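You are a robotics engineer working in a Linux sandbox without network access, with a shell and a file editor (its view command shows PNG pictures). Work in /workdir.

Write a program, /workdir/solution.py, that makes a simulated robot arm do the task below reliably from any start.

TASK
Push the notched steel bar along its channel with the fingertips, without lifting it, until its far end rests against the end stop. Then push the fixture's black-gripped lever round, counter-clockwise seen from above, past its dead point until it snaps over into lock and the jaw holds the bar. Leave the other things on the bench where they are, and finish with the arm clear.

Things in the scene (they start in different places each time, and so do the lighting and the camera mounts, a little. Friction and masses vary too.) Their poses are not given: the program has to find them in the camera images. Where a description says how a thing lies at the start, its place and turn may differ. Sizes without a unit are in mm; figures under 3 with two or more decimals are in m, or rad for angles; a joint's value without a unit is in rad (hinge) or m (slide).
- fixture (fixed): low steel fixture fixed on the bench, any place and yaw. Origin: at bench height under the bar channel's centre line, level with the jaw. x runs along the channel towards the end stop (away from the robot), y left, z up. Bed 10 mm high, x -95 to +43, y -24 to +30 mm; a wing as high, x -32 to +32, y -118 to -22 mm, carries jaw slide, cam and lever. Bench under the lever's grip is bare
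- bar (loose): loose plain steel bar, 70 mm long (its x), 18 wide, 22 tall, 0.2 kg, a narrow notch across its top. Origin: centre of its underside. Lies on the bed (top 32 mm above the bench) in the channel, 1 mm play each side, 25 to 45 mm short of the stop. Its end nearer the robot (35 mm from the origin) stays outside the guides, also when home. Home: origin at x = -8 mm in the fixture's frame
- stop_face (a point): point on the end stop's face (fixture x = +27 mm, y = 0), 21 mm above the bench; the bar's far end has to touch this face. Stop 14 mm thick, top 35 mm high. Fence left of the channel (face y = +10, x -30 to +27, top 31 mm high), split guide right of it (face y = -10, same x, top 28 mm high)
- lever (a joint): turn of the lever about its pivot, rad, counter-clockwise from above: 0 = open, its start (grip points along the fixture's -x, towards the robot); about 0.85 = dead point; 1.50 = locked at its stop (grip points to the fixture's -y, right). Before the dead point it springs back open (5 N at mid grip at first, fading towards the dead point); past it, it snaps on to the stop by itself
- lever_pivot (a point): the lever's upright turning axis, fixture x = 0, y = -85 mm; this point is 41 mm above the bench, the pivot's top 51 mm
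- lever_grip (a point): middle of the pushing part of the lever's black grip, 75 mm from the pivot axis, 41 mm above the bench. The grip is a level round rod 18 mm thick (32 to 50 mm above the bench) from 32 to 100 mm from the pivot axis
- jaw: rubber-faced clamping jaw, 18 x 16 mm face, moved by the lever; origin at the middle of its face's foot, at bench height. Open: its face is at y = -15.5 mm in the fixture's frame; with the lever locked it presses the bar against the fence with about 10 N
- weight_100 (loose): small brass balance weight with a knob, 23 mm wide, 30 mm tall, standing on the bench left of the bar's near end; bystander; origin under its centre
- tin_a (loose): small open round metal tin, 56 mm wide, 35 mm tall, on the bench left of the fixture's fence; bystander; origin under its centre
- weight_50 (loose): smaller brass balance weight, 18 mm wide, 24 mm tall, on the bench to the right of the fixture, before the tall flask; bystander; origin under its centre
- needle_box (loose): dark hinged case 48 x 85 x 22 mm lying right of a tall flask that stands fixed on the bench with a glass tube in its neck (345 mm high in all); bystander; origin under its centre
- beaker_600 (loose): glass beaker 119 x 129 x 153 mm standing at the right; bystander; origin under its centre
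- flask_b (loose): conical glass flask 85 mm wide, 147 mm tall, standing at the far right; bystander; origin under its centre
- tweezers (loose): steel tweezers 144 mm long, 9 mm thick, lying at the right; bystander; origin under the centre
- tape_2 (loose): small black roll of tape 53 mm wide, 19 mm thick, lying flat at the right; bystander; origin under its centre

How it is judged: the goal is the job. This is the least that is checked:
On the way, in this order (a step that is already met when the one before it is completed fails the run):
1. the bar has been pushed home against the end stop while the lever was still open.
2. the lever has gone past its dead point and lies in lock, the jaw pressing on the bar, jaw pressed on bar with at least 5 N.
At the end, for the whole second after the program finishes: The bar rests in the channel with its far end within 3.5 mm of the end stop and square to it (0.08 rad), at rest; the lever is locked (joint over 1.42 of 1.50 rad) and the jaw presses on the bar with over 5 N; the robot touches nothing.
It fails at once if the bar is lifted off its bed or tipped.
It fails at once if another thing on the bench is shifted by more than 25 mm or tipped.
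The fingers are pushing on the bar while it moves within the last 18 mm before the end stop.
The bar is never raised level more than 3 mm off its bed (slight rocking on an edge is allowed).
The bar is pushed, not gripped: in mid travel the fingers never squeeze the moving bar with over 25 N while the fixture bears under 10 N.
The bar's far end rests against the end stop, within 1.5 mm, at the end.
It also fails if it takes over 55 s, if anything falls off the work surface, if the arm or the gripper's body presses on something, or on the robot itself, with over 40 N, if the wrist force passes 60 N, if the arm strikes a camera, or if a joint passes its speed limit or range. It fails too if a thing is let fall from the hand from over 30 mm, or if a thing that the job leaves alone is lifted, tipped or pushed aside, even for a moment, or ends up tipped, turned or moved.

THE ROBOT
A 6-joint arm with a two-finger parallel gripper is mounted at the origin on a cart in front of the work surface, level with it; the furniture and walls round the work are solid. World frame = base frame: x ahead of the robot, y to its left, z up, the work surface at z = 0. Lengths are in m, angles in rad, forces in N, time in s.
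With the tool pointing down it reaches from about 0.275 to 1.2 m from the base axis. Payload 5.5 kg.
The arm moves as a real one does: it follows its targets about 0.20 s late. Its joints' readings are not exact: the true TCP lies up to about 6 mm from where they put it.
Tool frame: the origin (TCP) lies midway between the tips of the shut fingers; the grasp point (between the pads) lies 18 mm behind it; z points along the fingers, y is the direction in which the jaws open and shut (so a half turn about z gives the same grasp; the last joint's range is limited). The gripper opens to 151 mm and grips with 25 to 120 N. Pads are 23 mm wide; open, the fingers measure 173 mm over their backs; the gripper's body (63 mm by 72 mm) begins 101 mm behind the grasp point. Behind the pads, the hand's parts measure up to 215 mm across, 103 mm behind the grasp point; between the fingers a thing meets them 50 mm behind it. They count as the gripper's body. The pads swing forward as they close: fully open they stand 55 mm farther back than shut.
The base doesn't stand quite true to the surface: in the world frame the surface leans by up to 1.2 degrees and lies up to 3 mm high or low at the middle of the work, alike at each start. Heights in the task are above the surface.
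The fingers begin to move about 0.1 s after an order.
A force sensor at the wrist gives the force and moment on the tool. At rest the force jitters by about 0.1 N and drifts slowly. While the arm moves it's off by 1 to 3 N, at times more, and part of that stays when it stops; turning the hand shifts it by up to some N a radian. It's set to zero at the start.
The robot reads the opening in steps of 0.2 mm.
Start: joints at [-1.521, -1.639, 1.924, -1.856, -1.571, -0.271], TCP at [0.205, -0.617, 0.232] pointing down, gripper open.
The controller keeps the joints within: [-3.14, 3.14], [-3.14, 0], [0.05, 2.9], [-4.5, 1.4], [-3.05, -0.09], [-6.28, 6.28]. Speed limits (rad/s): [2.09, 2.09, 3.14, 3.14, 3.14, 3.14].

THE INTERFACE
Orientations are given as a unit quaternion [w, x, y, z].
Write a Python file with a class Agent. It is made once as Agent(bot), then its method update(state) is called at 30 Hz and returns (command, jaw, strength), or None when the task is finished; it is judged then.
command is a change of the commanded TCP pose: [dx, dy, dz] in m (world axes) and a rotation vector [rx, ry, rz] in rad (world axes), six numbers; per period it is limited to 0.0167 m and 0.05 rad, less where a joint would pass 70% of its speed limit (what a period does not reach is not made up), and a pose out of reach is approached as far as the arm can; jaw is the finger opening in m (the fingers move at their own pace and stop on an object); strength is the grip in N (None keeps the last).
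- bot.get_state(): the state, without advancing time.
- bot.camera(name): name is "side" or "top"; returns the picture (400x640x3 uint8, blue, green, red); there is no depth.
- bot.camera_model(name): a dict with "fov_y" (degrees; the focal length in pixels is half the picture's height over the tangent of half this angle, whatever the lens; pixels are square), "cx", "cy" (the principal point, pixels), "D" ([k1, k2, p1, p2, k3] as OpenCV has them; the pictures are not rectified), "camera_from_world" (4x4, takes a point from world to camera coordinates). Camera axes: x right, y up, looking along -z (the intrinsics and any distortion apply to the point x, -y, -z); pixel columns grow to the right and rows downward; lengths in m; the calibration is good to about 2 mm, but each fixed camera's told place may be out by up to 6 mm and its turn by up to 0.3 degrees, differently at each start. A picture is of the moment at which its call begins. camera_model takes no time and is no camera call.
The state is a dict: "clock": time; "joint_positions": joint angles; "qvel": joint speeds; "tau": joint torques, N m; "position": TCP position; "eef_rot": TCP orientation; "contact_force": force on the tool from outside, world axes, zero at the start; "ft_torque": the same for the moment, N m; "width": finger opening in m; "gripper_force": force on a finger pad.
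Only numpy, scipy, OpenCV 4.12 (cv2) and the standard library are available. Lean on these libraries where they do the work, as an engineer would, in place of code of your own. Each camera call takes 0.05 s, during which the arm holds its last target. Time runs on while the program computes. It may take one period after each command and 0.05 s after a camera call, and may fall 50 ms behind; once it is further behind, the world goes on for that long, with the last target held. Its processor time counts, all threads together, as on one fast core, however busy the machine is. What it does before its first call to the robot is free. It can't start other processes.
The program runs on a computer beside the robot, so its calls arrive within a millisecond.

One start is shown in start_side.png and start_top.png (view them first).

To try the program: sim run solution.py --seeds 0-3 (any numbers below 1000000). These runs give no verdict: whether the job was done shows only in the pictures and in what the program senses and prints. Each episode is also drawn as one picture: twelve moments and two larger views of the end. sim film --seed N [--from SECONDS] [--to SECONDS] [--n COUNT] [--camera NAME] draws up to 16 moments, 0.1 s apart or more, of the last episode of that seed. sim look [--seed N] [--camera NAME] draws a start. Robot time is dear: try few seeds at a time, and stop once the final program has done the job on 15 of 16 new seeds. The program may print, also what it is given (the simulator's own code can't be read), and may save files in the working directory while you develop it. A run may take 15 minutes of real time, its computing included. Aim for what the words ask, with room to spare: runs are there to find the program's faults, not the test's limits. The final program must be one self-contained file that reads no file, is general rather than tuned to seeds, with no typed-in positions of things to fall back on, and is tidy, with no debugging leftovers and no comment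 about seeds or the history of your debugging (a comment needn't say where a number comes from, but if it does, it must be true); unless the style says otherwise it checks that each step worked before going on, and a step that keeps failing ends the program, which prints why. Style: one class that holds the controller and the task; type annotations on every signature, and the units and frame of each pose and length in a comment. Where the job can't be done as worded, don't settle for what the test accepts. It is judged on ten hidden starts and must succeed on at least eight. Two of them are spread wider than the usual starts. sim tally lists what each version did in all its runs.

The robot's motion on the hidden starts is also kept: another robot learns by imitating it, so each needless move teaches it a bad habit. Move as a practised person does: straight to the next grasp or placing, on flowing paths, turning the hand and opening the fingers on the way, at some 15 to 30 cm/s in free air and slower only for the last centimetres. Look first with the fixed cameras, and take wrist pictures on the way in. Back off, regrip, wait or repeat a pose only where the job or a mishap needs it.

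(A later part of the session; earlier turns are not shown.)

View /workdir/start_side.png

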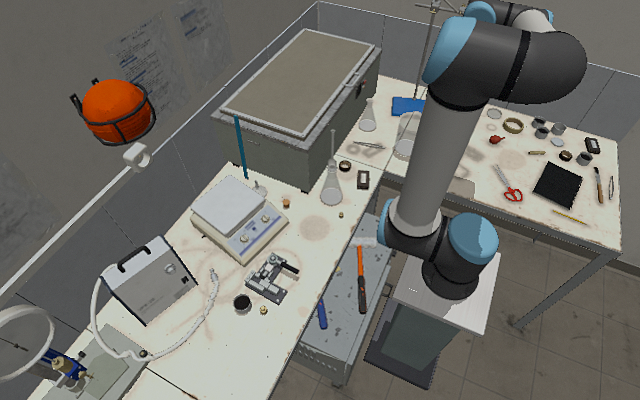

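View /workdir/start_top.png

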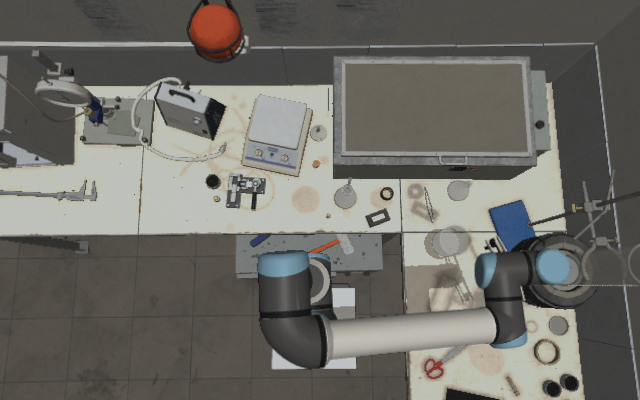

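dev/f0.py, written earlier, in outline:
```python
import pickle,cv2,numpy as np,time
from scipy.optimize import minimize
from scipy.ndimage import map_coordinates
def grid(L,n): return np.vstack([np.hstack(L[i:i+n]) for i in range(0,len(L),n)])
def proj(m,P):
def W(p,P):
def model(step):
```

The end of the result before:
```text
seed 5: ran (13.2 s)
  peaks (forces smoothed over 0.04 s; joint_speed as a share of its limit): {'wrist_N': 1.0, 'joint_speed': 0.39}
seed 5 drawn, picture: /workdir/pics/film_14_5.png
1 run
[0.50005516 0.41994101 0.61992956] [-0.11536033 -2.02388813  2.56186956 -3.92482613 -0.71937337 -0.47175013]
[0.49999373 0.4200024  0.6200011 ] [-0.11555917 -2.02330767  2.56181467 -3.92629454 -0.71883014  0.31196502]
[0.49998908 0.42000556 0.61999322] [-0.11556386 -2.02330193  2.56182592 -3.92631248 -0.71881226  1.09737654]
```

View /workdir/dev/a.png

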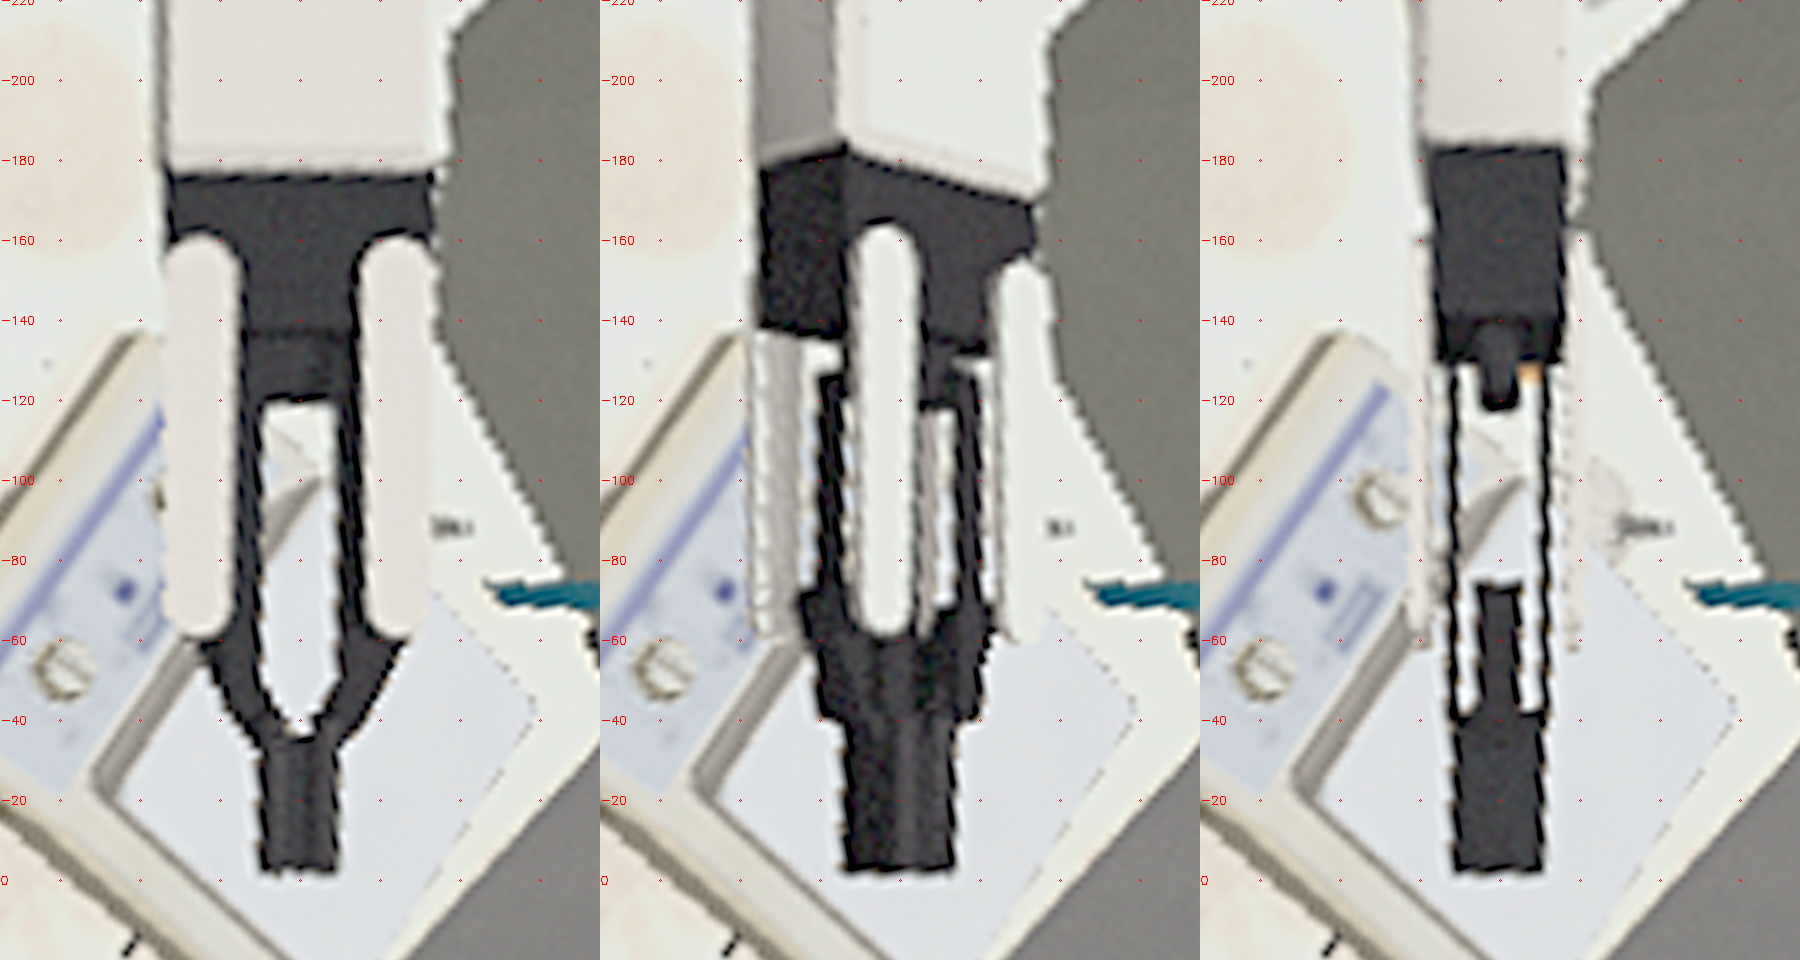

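```bash
cd /workdir; cat > solution.py <<'E'
"""Push the steel bar home in its channel, then push the clamp lever over into lock.

The fixture is found by fitting a drawn model of it to the fixed cameras' pictures.
On the way in the shut hand is fitted in the side picture too, so the errors of that
camera's mount and of the arm's readings cancel. The end stop is found by touch.

Frames: "world" is the robot's base; "fixture" has its origin on the bench under the
channel, level with the jaw, x towards the end stop, z up; "tool" is at the TCP, z along
the fingers. Units are m, rad, s and N unless a comment says otherwise.
"""
from typing import Any, Callable, Generator, Optional

import cv2
import numpy as np
from scipy.interpolate import BSpline
from scipy.optimize import approx_fprime, least_squares
from scipy.spatial.transform import Rotation

cv2.setNumThreads(1)

Array = np.ndarray
View = dict[str, Any]  # a grey picture with its camera's calibration
Part = tuple[Array, tuple, tuple]  # prism: two rings of corners (m), side and top paint
Step = Generator[Array, None, Optional[str]]  # yields commands, returns a fault or None

# Geometry, m, fixture frame.
STOP_X = 0.027
BAR_LENGTH = 0.070
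PIVOT = np.array([0.0, -0.085, 0.0])
LEVER_STOP = 1.50  # rad
TIP_HALF = 0.0115  # half the pads' width, m along the tool's x

# TCP paths, m, fixture frame.
PUSH_Z = 0.021  # midway between the bed and the bar's top
HOME_X = STOP_X - BAR_LENGTH - TIP_HALF  # TCP when the bar touches the stop
RUN_UP = 0.010  # room between fingers and bar on the way down
HOME_TOLERANCE = 0.005  # the stop must be felt this near to HOME_X
SWEEP_Z = 0.030  # well under the grip's axis
SWEEP_RADIUS = 0.074  # from the pivot
SWEEP_ANGLES = (-0.40, 0.85)  # rad about the pivot; the lever leads the TCP by about 0.3
ARCH_Z = 0.16  # control point above the place where a free move comes down
CLEAR_Z = 0.15
MIN_REACH = 0.33  # m from the base axis, world

# Motion and force.
PERIOD = 1 / 30  # s
MAX_STEP = 0.012  # m per period, world
FREE_SPEED, LEVER_SPEED, PUSH_SPEED, TOUCH_SPEED = 0.28, 0.11, 0.05, 0.008  # m/s
ACCELERATION = 0.6  # m/s^2
SHIFT_SPEED = 0.04  # m/s at which a correction of the hand's place is blended in
GRIP_FORCE, STOP_FORCE, BUMP_FORCE = 40.0, 4.0, 15.0  # N
ATTEMPTS = 3

# Vision. A paint gives a face's share in four shades, whose brightness is fitted.
DARK, STEEL, FLANK, BLACK = (255, 0, 0, 0), (0, 255, 0, 0), (0, 0, 255, 0), (0, 0, 0, 255)
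GREY = (128, 127, 0, 0)
SUBPIXELS = 4
BLUR = 0.7  # px
SEARCH_AREA = ((0.25, 0.95), (-0.60, 0.80))  # bench within reach: x and y, m, world
SEARCH_CELL = 0.005  # m
MIN_MATCH = 0.6  # share of a patch's variance that a fitted model must explain
SIGHT_RANGES = (0.20, 0.16, 0.12, 0.09)  # m from the bar at which the hand is pictured
MAX_HAND_SHIFT = 10  # px


def box(x0: float, x1: float, y0: float, y1: float, z0: float, z1: float) -> Array:
    """Corners (m) of a box whose bounds are given in mm, in the owner's frame."""
    ring = [(x0, y0), (x1, y0), (x1, y1), (x0, y1)]
    return np.array([(x, y, z) for z in (z0, z1) for x, y in ring]) / 1000


def disc(x: float, y: float, radius: float, z0: float, z1: float) -> Array:
    """Corners (m) of an upright cylinder given in mm, in the owner's frame."""
    turns = np.linspace(0, 2 * np.pi, 12, endpoint=False)
    ring = np.c_[x + radius * np.cos(turns), y + radius * np.sin(turns)]
    return np.vstack([np.c_[ring, np.full(len(ring), z)] for z in (z0, z1)]) / 1000


def yaw_matrix(yaw: float) -> Array:
    """Rotation by yaw (rad) about z."""
    c, s = np.cos(yaw), np.sin(yaw)
    return np.array([[c, -s, 0], [s, c, 0], [0, 0, 1]])


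def to_world(pose: Array, points: Array) -> Array:
    """Fixture-frame points (m) in the world; pose starts x, y (m, world), yaw (rad)."""
    return points @ yaw_matrix(pose[2]).T + [pose[0], pose[1], 0]


# Part sizes in mm, fixture frame, with the lever open and the bar home.
BASE = [(box(-95, 43, -24, 30, 0, 10), DARK, DARK), (box(-32, 32, -118, -22, 0, 10), DARK, DARK)]
BASE += [(disc(x, y, 4, 10, 11), STEEL, STEEL)
         for x, y in ((-86, 21), (-86, -15), (23, -109), (-23, -109))]
BLOCKS = [(box(*bounds), FLANK, STEEL) for bounds in (
    (27, 41, -18, 24, 10, 35), (-30, 27, 10, 23, 10, 31), (-30, -11, -18, -10, 10, 28),
    (11, 27, -18, -10, 10, 28), (14, 19, -45, -26, 10, 22), (-19, -14, -45, -26, 10, 22))]
JAW = [(box(-9, 9, -23, -15.5, 12, 28), BLACK, BLACK), (box(-5, 5, -42, -24, 12, 26), FLANK, STEEL),
       (box(-11.5, 11.5, -69, -46, 10, 28), FLANK, STEEL)]
BAR = box(-43, 27, -9, 9, 10, 32)
# mm, about the pivot, from the lowest to the highest: cam, shaft, hub, pin and grip.
LEVER = [(disc(8, -2, 18, 14, 26), FLANK, STEEL), (box(-32, -12, -4.5, 4.5, 37, 45), FLANK, STEEL),
         (disc(0, 0, 15, 30, 47), FLANK, GREY), (disc(0, 0, 5, 47, 51), FLANK, STEEL),
         (disc(41, 0, 9, -100, -32)[:, ::-1], BLACK, BLACK)]


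def fixture_parts(scene: Array, eye: Array) -> list[Part]:
    """The fixture's parts in the world, in drawing order for an eye (m, world).

    scene: x, y (m, world), yaw (rad), the bar's gap to the stop (m), lever angle (rad).
    """
    gap, lever = scene[3:]
    jaw_travel = 0.0075 * lever / LEVER_STOP  # m along the fixture's y
    standing = BLOCKS + [(BAR - [gap, 0, 0], FLANK, STEEL)]
    standing += [(corners + [0, jaw_travel, 0], *paint) for corners, *paint in JAW]
    eye_y = (eye[:2] - scene[:2]) @ yaw_matrix(scene[2])[:2, 1]
    standing.sort(key=lambda part: -abs(part[0][:, 1].mean() - eye_y))
    turning = [(corners @ yaw_matrix(lever).T + PIVOT, *paint) for corners, *paint in LEVER]
    return [(to_world(scene, corners), *paint) for corners, *paint in BASE + standing + turning]


def hand_parts(position: Array, turn: Rotation, eye: Array) -> list[Part]:
    """The shut hand's parts in the world, in drawing order; TCP pose and eye: m, world."""
    parts = [(box(-11.5, 11.5, -10, 10, -36, 0), BLACK), (box(-17, 17, -33, 33, -175, -130), BLACK)]
    for side in (1, -1):  # mm, tool frame: knuckle, then inner and outer link plates
        knuckle = np.vstack([box(-5, 5, 2, 10, -33, -33)[:4], box(-5, 5, 13, 28, -64, -64)[:4]])
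        parts.append((knuckle * [1, side, 1], BLACK))
        for face in (1, -1):
            parts.append((box(10, 13, 10, 19, -130, -40) * [face, side, 1], BLACK))
            parts.append((box(17.5, 20.5, 15, 32, -157, -59) * [face, side, 1], STEEL))
    towards_eye = np.sign(turn.inv().apply(eye - position)[0])
    parts.sort(key=lambda part: towards_eye * part[0][:, 0].mean())
    return [(turn.apply(corners) + position, paint, paint) for corners, paint in parts]


def make_view(picture: Array, model: dict[str, Any]) -> View:
    """Bundle a picture with its calibration in OpenCV's convention (eye: m, world)."""
    focal = picture.shape[0] / 2 / np.tan(np.radians(model["fov_y"]) / 2)
    pose = np.diag([1.0, -1.0, -1.0]) @ np.asarray(model["camera_from_world"])[:3]
    grey = cv2.cvtColor(picture, cv2.COLOR_BGR2GRAY).astype(np.float32)
    return {"grey": cv2.GaussianBlur(grey, (0, 0), BLUR),
            "K": np.array([[focal, 0, model["cx"]], [0, focal, model["cy"]], [0, 0, 1]]),
            "D": np.asarray(model["D"], float), "rvec": cv2.Rodrigues(pose[:, :3])[0],
            "tvec": pose[:, 3].copy(), "eye": -pose[:, :3].T @ pose[:, 3]}


def project(view: View, points: Array) -> Array:
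    """Pixels (column, row) of points (m, world)."""
    points = np.ascontiguousarray(points, float).reshape(-1, 3)
    return cv2.projectPoints(points, view["rvec"], view["tvec"], view["K"], view["D"])[0][:, 0]


def window_around(view: View, points: Array, margin: int) -> tuple[slice, slice]:
    """Rows and columns of the picture that hold the points (m, world) with a margin (px)."""
    pixels = project(view, points)
    size = np.array(view["grey"].shape[::-1])
    low = np.clip(pixels.min(0).astype(int) - margin, 0, size - 1)
    high = np.clip(pixels.max(0).astype(int) + margin + 1, low + 1, size)
    return slice(low[1], high[1]), slice(low[0], high[0])


def draw(parts: list[Part], pixels_of: Callable[[Array], Array],
         window: tuple[slice, slice]) -> Array:
    """Share of each of the four shades in each pixel of the window."""
    rows, columns = window
    size = (int(columns.stop - columns.start), int(rows.stop - rows.start))
    canvas = np.zeros((size[1] * SUBPIXELS, size[0] * SUBPIXELS, 4), np.uint8)
    pixels = pixels_of(np.vstack([part[0] for part in parts])) - [columns.start, rows.start]
    fixed = np.rint(((pixels + 0.5) * SUBPIXELS - 0.5) * 16).astype(np.int32)
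    outlines = np.split(fixed, np.cumsum([len(part[0]) for part in parts]))
    for (_, side, top), outline in zip(parts, outlines):
        cv2.fillConvexPoly(canvas, cv2.convexHull(outline), side, shift=4)
        if top != side:
            cv2.fillConvexPoly(canvas, outline[len(outline) // 2:], top, shift=4)
    shares = cv2.resize(canvas, size, interpolation=cv2.INTER_AREA).astype(np.float32) / 255
    return cv2.GaussianBlur(shares, (0, 0), BLUR)


def surround(shares: Array, margin: int) -> Array:
    """Mask of the drawn pixels and of those within a margin (px) of them."""
    kernel = cv2.getStructuringElement(cv2.MORPH_ELLIPSE, (2 * margin + 1,) * 2)
    return cv2.dilate((shares.sum(2) > 0.5).astype(np.uint8), kernel) > 0


def misfit(shares: Array, backdrop: Array, seen: Array) -> Array:
    """What is left of the seen pixels, in their standard deviations, once the drawn shades
    and the backdrop behind them have been given their best brightness."""
    basis = np.c_[shares, (1 - shares.sum(1)) * backdrop, np.ones(len(seen))]
    gains = np.linalg.solve(basis.T @ basis + 1e-3 * np.eye(6), basis.T @ seen)
    return (basis @ gains - seen) / max(seen.std(), 1.0)


def plan_templates() -> list[tuple[float, Array, Array]]:
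    """Plan views of the fixture all round: yaw (rad), picture and mask, origin in the middle."""
    half = int(0.145 / SEARCH_CELL)
    window = (slice(-half, half + 1),) * 2
    templates = []
    for yaw in np.linspace(-np.pi, np.pi, 36, endpoint=False):
        parts = fixture_parts(np.array([0, 0, yaw, 0.035, 0]), np.array([0, 0, 1.0]))
        shares = draw(parts, lambda points: points[:, :2] / SEARCH_CELL, window)
        picture = 1 - shares @ np.float32([0.75, 0.2, 0.5, 1.0])
        templates.append((yaw, picture, surround(shares, 3).astype(np.float32)))
    return templates


def search_fixture(view: View, templates: list[tuple[float, Array, Array]]) -> Array:
    """Rough fixture pose in the world: x, y (m) and yaw (rad)."""
    xs, ys = (np.arange(*bounds, SEARCH_CELL) for bounds in SEARCH_AREA)
    grid = np.stack(np.broadcast_arrays(xs, ys[:, None], PUSH_Z), axis=-1)
    pixels = project(view, grid).reshape(len(ys), len(xs), 2).astype(np.float32)
    plan = cv2.remap(view["grey"], pixels, None, cv2.INTER_LINEAR)
    found = []
    for yaw, picture, mask in templates:
        scores = cv2.matchTemplate(plan, picture, cv2.TM_CCOEFF_NORMED, mask=mask)
        _, score, _, (column, row) = cv2.minMaxLoc(np.nan_to_num(scores, posinf=0, neginf=0))
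        found.append((score, xs[column + len(mask) // 2], ys[row + len(mask) // 2], yaw))
    return np.array(max(found)[1:])


def fit_fixture(view: View, scene: Array, free: list[int],
                seeds: Array) -> tuple[Array, float]:
    """Refine the free entries of a scene (see fixture_parts), starting from the best of the
    changes given in seeds. Returns the scene and the share of variance that it explains."""
    unit = np.array([0.001, 0.001, 0.012, 0.002, 0.02])  # changes of a fraction of a pixel
    starts = scene + seeds
    corners = np.vstack([part[0] for s in starts for part in fixture_parts(s, view["eye"])])
    window = window_around(view, corners, 5)

    def shares_of(trial: Array) -> Array:
        return draw(fixture_parts(trial, view["eye"]), lambda p: project(view, p), window)

    def residual(shares: Array) -> Array:
        return misfit(shares[mask], 0.0, view["grey"][window][mask])

    def changed(steps: Array) -> Array:
        return start + steps @ np.diag(unit)[free]

    def cost(steps: Array) -> Array:
        return residual(shares_of(changed(steps)))

    drawn = [shares_of(s) for s in starts]
    mask = surround(np.max(drawn, axis=0), 2)
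    if mask.sum() < 100:
        return scene, 0.0
    best = int(np.argmin([np.sum(residual(shares) ** 2) for shares in drawn]))
    start, mask = starts[best], surround(drawn[best], 3)
    fit = least_squares(cost, np.zeros(len(free)), lambda x: approx_fprime(x, cost, 0.7),
                        loss="soft_l1", f_scale=0.3, x_scale=4.0, ftol=3e-3, max_nfev=8)
    return changed(fit.x), 1 - float(np.mean(fit.fun ** 2))


def fit_hand(view: View, empty: View, position: Array, turn: Rotation) -> tuple[Array, float]:
    """Level offset (m, world) of the hand as seen from its reported TCP pose (m, world), and
    the share of variance explained. empty is the same camera's view without the hand."""
    fingers = turn.apply(box(-20, 20, -32, 32, -110, 0)) + position
    window = window_around(view, fingers, MAX_HAND_SHIFT + 4)
    parts = hand_parts(position, turn, view["eye"])
    shares = draw(parts, lambda p: project(view, p), window)
    inner = np.zeros(view["grey"].shape, bool)
    inner[window_around(view, fingers, 3)] = True
    mask = inner[window] & surround(shares, 3)
    if mask.sum() < 100:
        return np.zeros(3), 0.0
    size = shares.shape[1::-1]
    middle = np.array([(span.start + span.stop - 1) / 2 for span in window[::-1]])

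    def cost(shift: Array) -> Array:
        seen, backdrop = (cv2.getRectSubPix(v["grey"], size, tuple(middle + shift))[mask]
                          for v in (view, empty))
        return misfit(shares[mask], backdrop / 255, seen)

    offsets = np.arange(-MAX_HAND_SHIFT, MAX_HAND_SHIFT + 1, 2.0)
    start = min((np.array([u, v]) for u in offsets for v in offsets),
                key=lambda shift: np.abs(cost(shift)).sum())
    fit = least_squares(cost, start, lambda x: approx_fprime(x, cost, 0.1),
                        loss="soft_l1", f_scale=0.3, ftol=1e-3, max_nfev=8)
    pixels_per_m = approx_fprime(position, lambda p: project(view, p)[0], 1e-4)[:, :2]
    return np.r_[np.linalg.solve(pixels_per_m, fit.x), 0], 1 - float(np.mean(fit.fun ** 2))
E
cd dev; cat > t1.py <<'E'
import sys,time;sys.path.insert(0,'..')
from solution import *
import pickle
from f0 import D,grid
T=plan_templates();O=[]
def show(v,sc):
    P=fixture_parts(sc,v['eye']);c=project(v,to_world(sc,np.array([-.03,-.045,.02])))[0].astype(int);w=(slice(c[1]-40,c[1]+40),slice(c[0]-40,c[0]+40))
    sh=draw(P,lambda p:project(v,p),w);g=v['grey'][w];m=surround(sh,3);r=np.zeros_like(g);r[m]=misfit(sh[m],0.,g[m])*g[m].std()
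    return cv2.resize(np.clip(np.hstack([g,g+r,128+2*r]),0,255).astype('u1'),None,fx=4,fy=4,interpolation=cv2.INTER_CUBIC)
if __name__=='__main__':
 for d in D:
    t=time.process_time();top=make_view(d['top'],d['top_m']);side=make_view(d['side'],d['side_m'])
    p=search_fixture(top,T);t1=time.process_time()
    a,qa=fit_fixture(top,np.r_[p,.035,0],[0,1,2,3],np.zeros((1,5)));t2=time.process_time()
    S=np.array([[x,y,0,0,0] for x in(-.012,0,.012) for y in(-.012,0,.012)])
    b,qb=fit_fixture(side,a,[0,1,2,3],S);t3=time.process_time()
    print(p.round(3),a.round(4),((b-a)*1e3).round(1),round(qa,2),round(qb,2),np.diff([t,t1,t2,t3]).round(2))
    O+=[show(top,a),show(side,b)]
 cv2.imwrite('a.png',grid(O[:6]+O[20:],2))
 L=pickle.load(open('e1.pk','rb'));e=make_view(L[0]['side'],L[0]['side_m'])
 for d in L[1:]:
    t=time.process_time();s=d['state'];o,q=fit_hand(make_view(d['side'],d['side_m']),e,s['position'],Rotation.from_quat(s['eef_rot'],scalar_first=True));print((o*1e3).round(1),q,time.process_time()-t)
E
OMP_NUM_THREADS=1 OPENBLAS_NUM_THREADS=1 python3 t1.py; python3 -c "import scipy;print(scipy.__version__)"
```

View /workdir/dev/a.png

```text
[ 0.525  0.21  -0.524] [ 0.5281  0.2076 -0.5345  0.0292  0.    ] [ -8.4   6.3 -10.9   0.2   0. ] 0.87 0.91 [2.12 0.11 0.12]
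[0.54 0.38 0.  ] [0.5403 0.3776 0.0142 0.0386 0.    ] [  3.9 -11.9   4.9   0.9   0. ] 0.94 0.87 [1.53 0.07 0.08]
[ 0.535  0.355 -0.524] [ 0.5361  0.3529 -0.504   0.0351  0.    ] [ 0.3  4.4 20.2 -2.4  0. ] 0.87 0.84 [1.58 0.04 0.08]
[ 0.525  0.155 -0.175] [ 0.5273  0.1515 -0.1985  0.0433  0.    ] [  3.7   3.9 -13.7   0.9   0. ] 0.94 0.88 [1.59 0.07 0.1 ]
[ 0.565  0.37  -0.524] [ 0.5661  0.3706 -0.5075  0.0326  0.    ] [4.8 0.4 3.7 0.7 0. ] 0.93 0.92 [1.41 0.05 0.08]
[ 0.555  0.29  -0.349] [ 0.5591  0.2849 -0.3791  0.0446  0.    ] [ 1.5  1.6  4.5 -0.3  0. ] 0.96 0.88 [1.42 0.06 0.09]
[ 0.49   0.325 -0.349] [ 0.4869  0.3267 -0.319   0.025   0.    ] [  3.4   5.5 -10.2   0.6   0. ] 0.91 0.88 [1.44 0.04 0.1 ]
[ 0.47   0.445 -0.349] [ 0.4712  0.4443 -0.4017  0.0382  0.    ] [ -2.6   0.4 -12.1   1.1   0. ] 0.77 0.88 [1.48 0.05 0.08]
[ 0.505  0.305 -0.175] [ 0.5015  0.3084 -0.0741  0.0279  0.    ] [ 0.2 -7.8 -9.9 -0.7  0. ] 0.94 0.92 [1.63 0.05 0.09]
[ 0.505  0.305 -0.175] [ 0.5012  0.308  -0.0806  0.0305  0.    ] [-10.4   7.8  -0.5  -0.6   0. ] 0.93 0.86 [1.69 0.05 0.1 ]
[ 0.535  0.27  -0.524] [ 0.5341  0.2749 -0.4636  0.0344  0.    ] [-1.1  4.1  4.9  1.5  0. ] 0.94 0.87 [1.49 0.05 0.06]
[ 0.515  0.34  -0.524] [ 0.5148  0.3361 -0.5348  0.0427  0.    ] [18.4  2.  12.  -3.8  0. ] 0.83 0.79 [1.42 0.07 0.08]
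[-3.3  2.   0. ] 0.885643009689822 0.05218381899999969
[-4.6  0.1  0. ] 0.7336979283734865 0.04055755499999947
[-5.1 -0.7  0. ] 0.6777643459378623 0.04038293500000023
[-6.8 -1.7  0. ] 0.6033235250597768 0.03966622700000144
[-7.3 -1.4  0. ] 0.5680736924521872 0.04230810399999996
[-7.7 -1.8  0. ] 0.5864628405153682 0.04225858200000232
1.16.1
```

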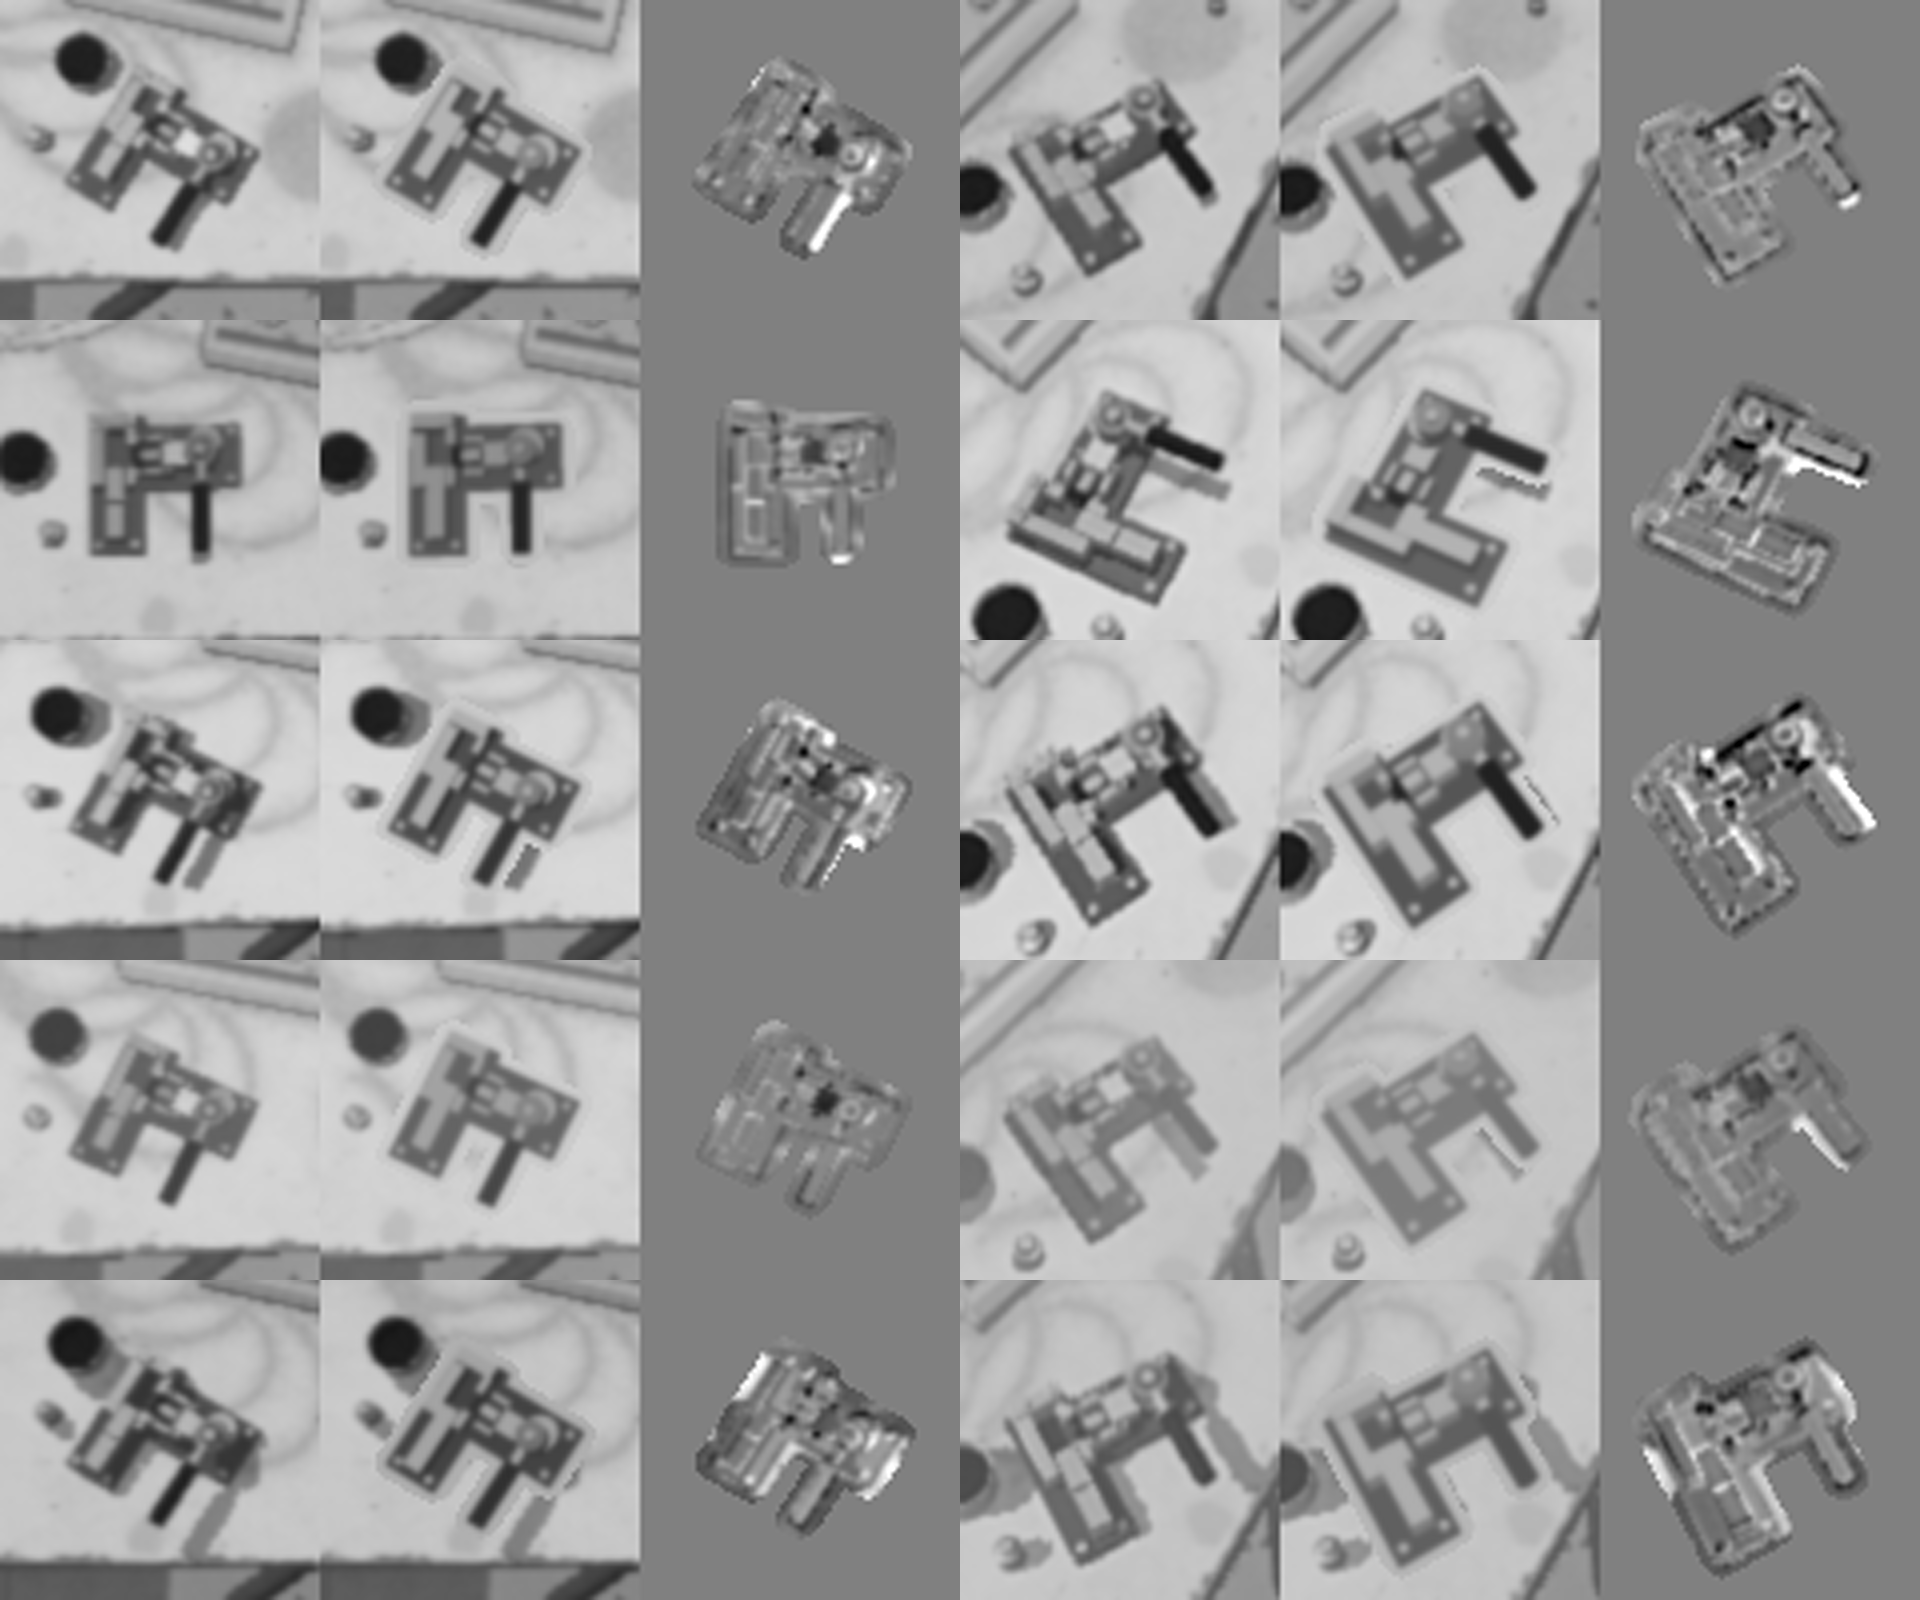

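```bash
cd /workdir/dev; cat > t2.py <<'E'
import sys,time;sys.path.insert(0,'..')
from solution import *
import pickle
from f0 import grid
def showh(v,e,pos,turn,o):
    c=project(v,pos)[0].astype(int);w=(slice(c[1]-60,c[1]+15),slice(c[0]-28,c[0]+28))
    sh=draw(hand_parts(pos+o,turn,v['eye']),lambda p:project(v,p),w);g=v['grey'][w];b=e['grey'][w]
    r=misfit(sh.reshape(-1,4),b.ravel()/255,g.ravel()).reshape(g.shape)*g.std()
    return cv2.resize(np.clip(np.hstack([g,g+r,128+2*r]),0,255).astype('u1'),None,fx=5,fy=5,interpolation=cv2.INTER_CUBIC)
if __name__=='__main__':
 L=pickle.load(open('e1.pk','rb'));e=make_view(L[0]['side'],L[0]['side_m']);O=[]
 for d in L[1:]:
    t=time.process_time();s=d['state'];v=make_view(d['side'],d['side_m']);r=Rotation.from_quat(s['eef_rot'],scalar_first=True);o,q=fit_hand(v,e,s['position'],r);print((o*1e3).round(1),q,time.process_time()-t)
    O.append(showh(v,e,s['position'],r,o))
 cv2.imwrite('a.png',grid(O,2))
E
python3 t2.py
```

View /workdir/dev/a.png

```text
[-3.3  2.   0. ] 0.885643009689822 0.05116218799999994
[-4.6  0.1  0. ] 0.7336979283734865 0.04183413899999988
[-5.1 -0.7  0. ] 0.6777643459378623 0.043009475000000075
[-6.8 -1.7  0. ] 0.6033235250597768 0.04170943800000004
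[-7.3 -1.4  0. ] 0.5680736924521872 0.043743333000000106
[-7.7 -1.8  0. ] 0.5864628405153682 0.05043408299999985
```

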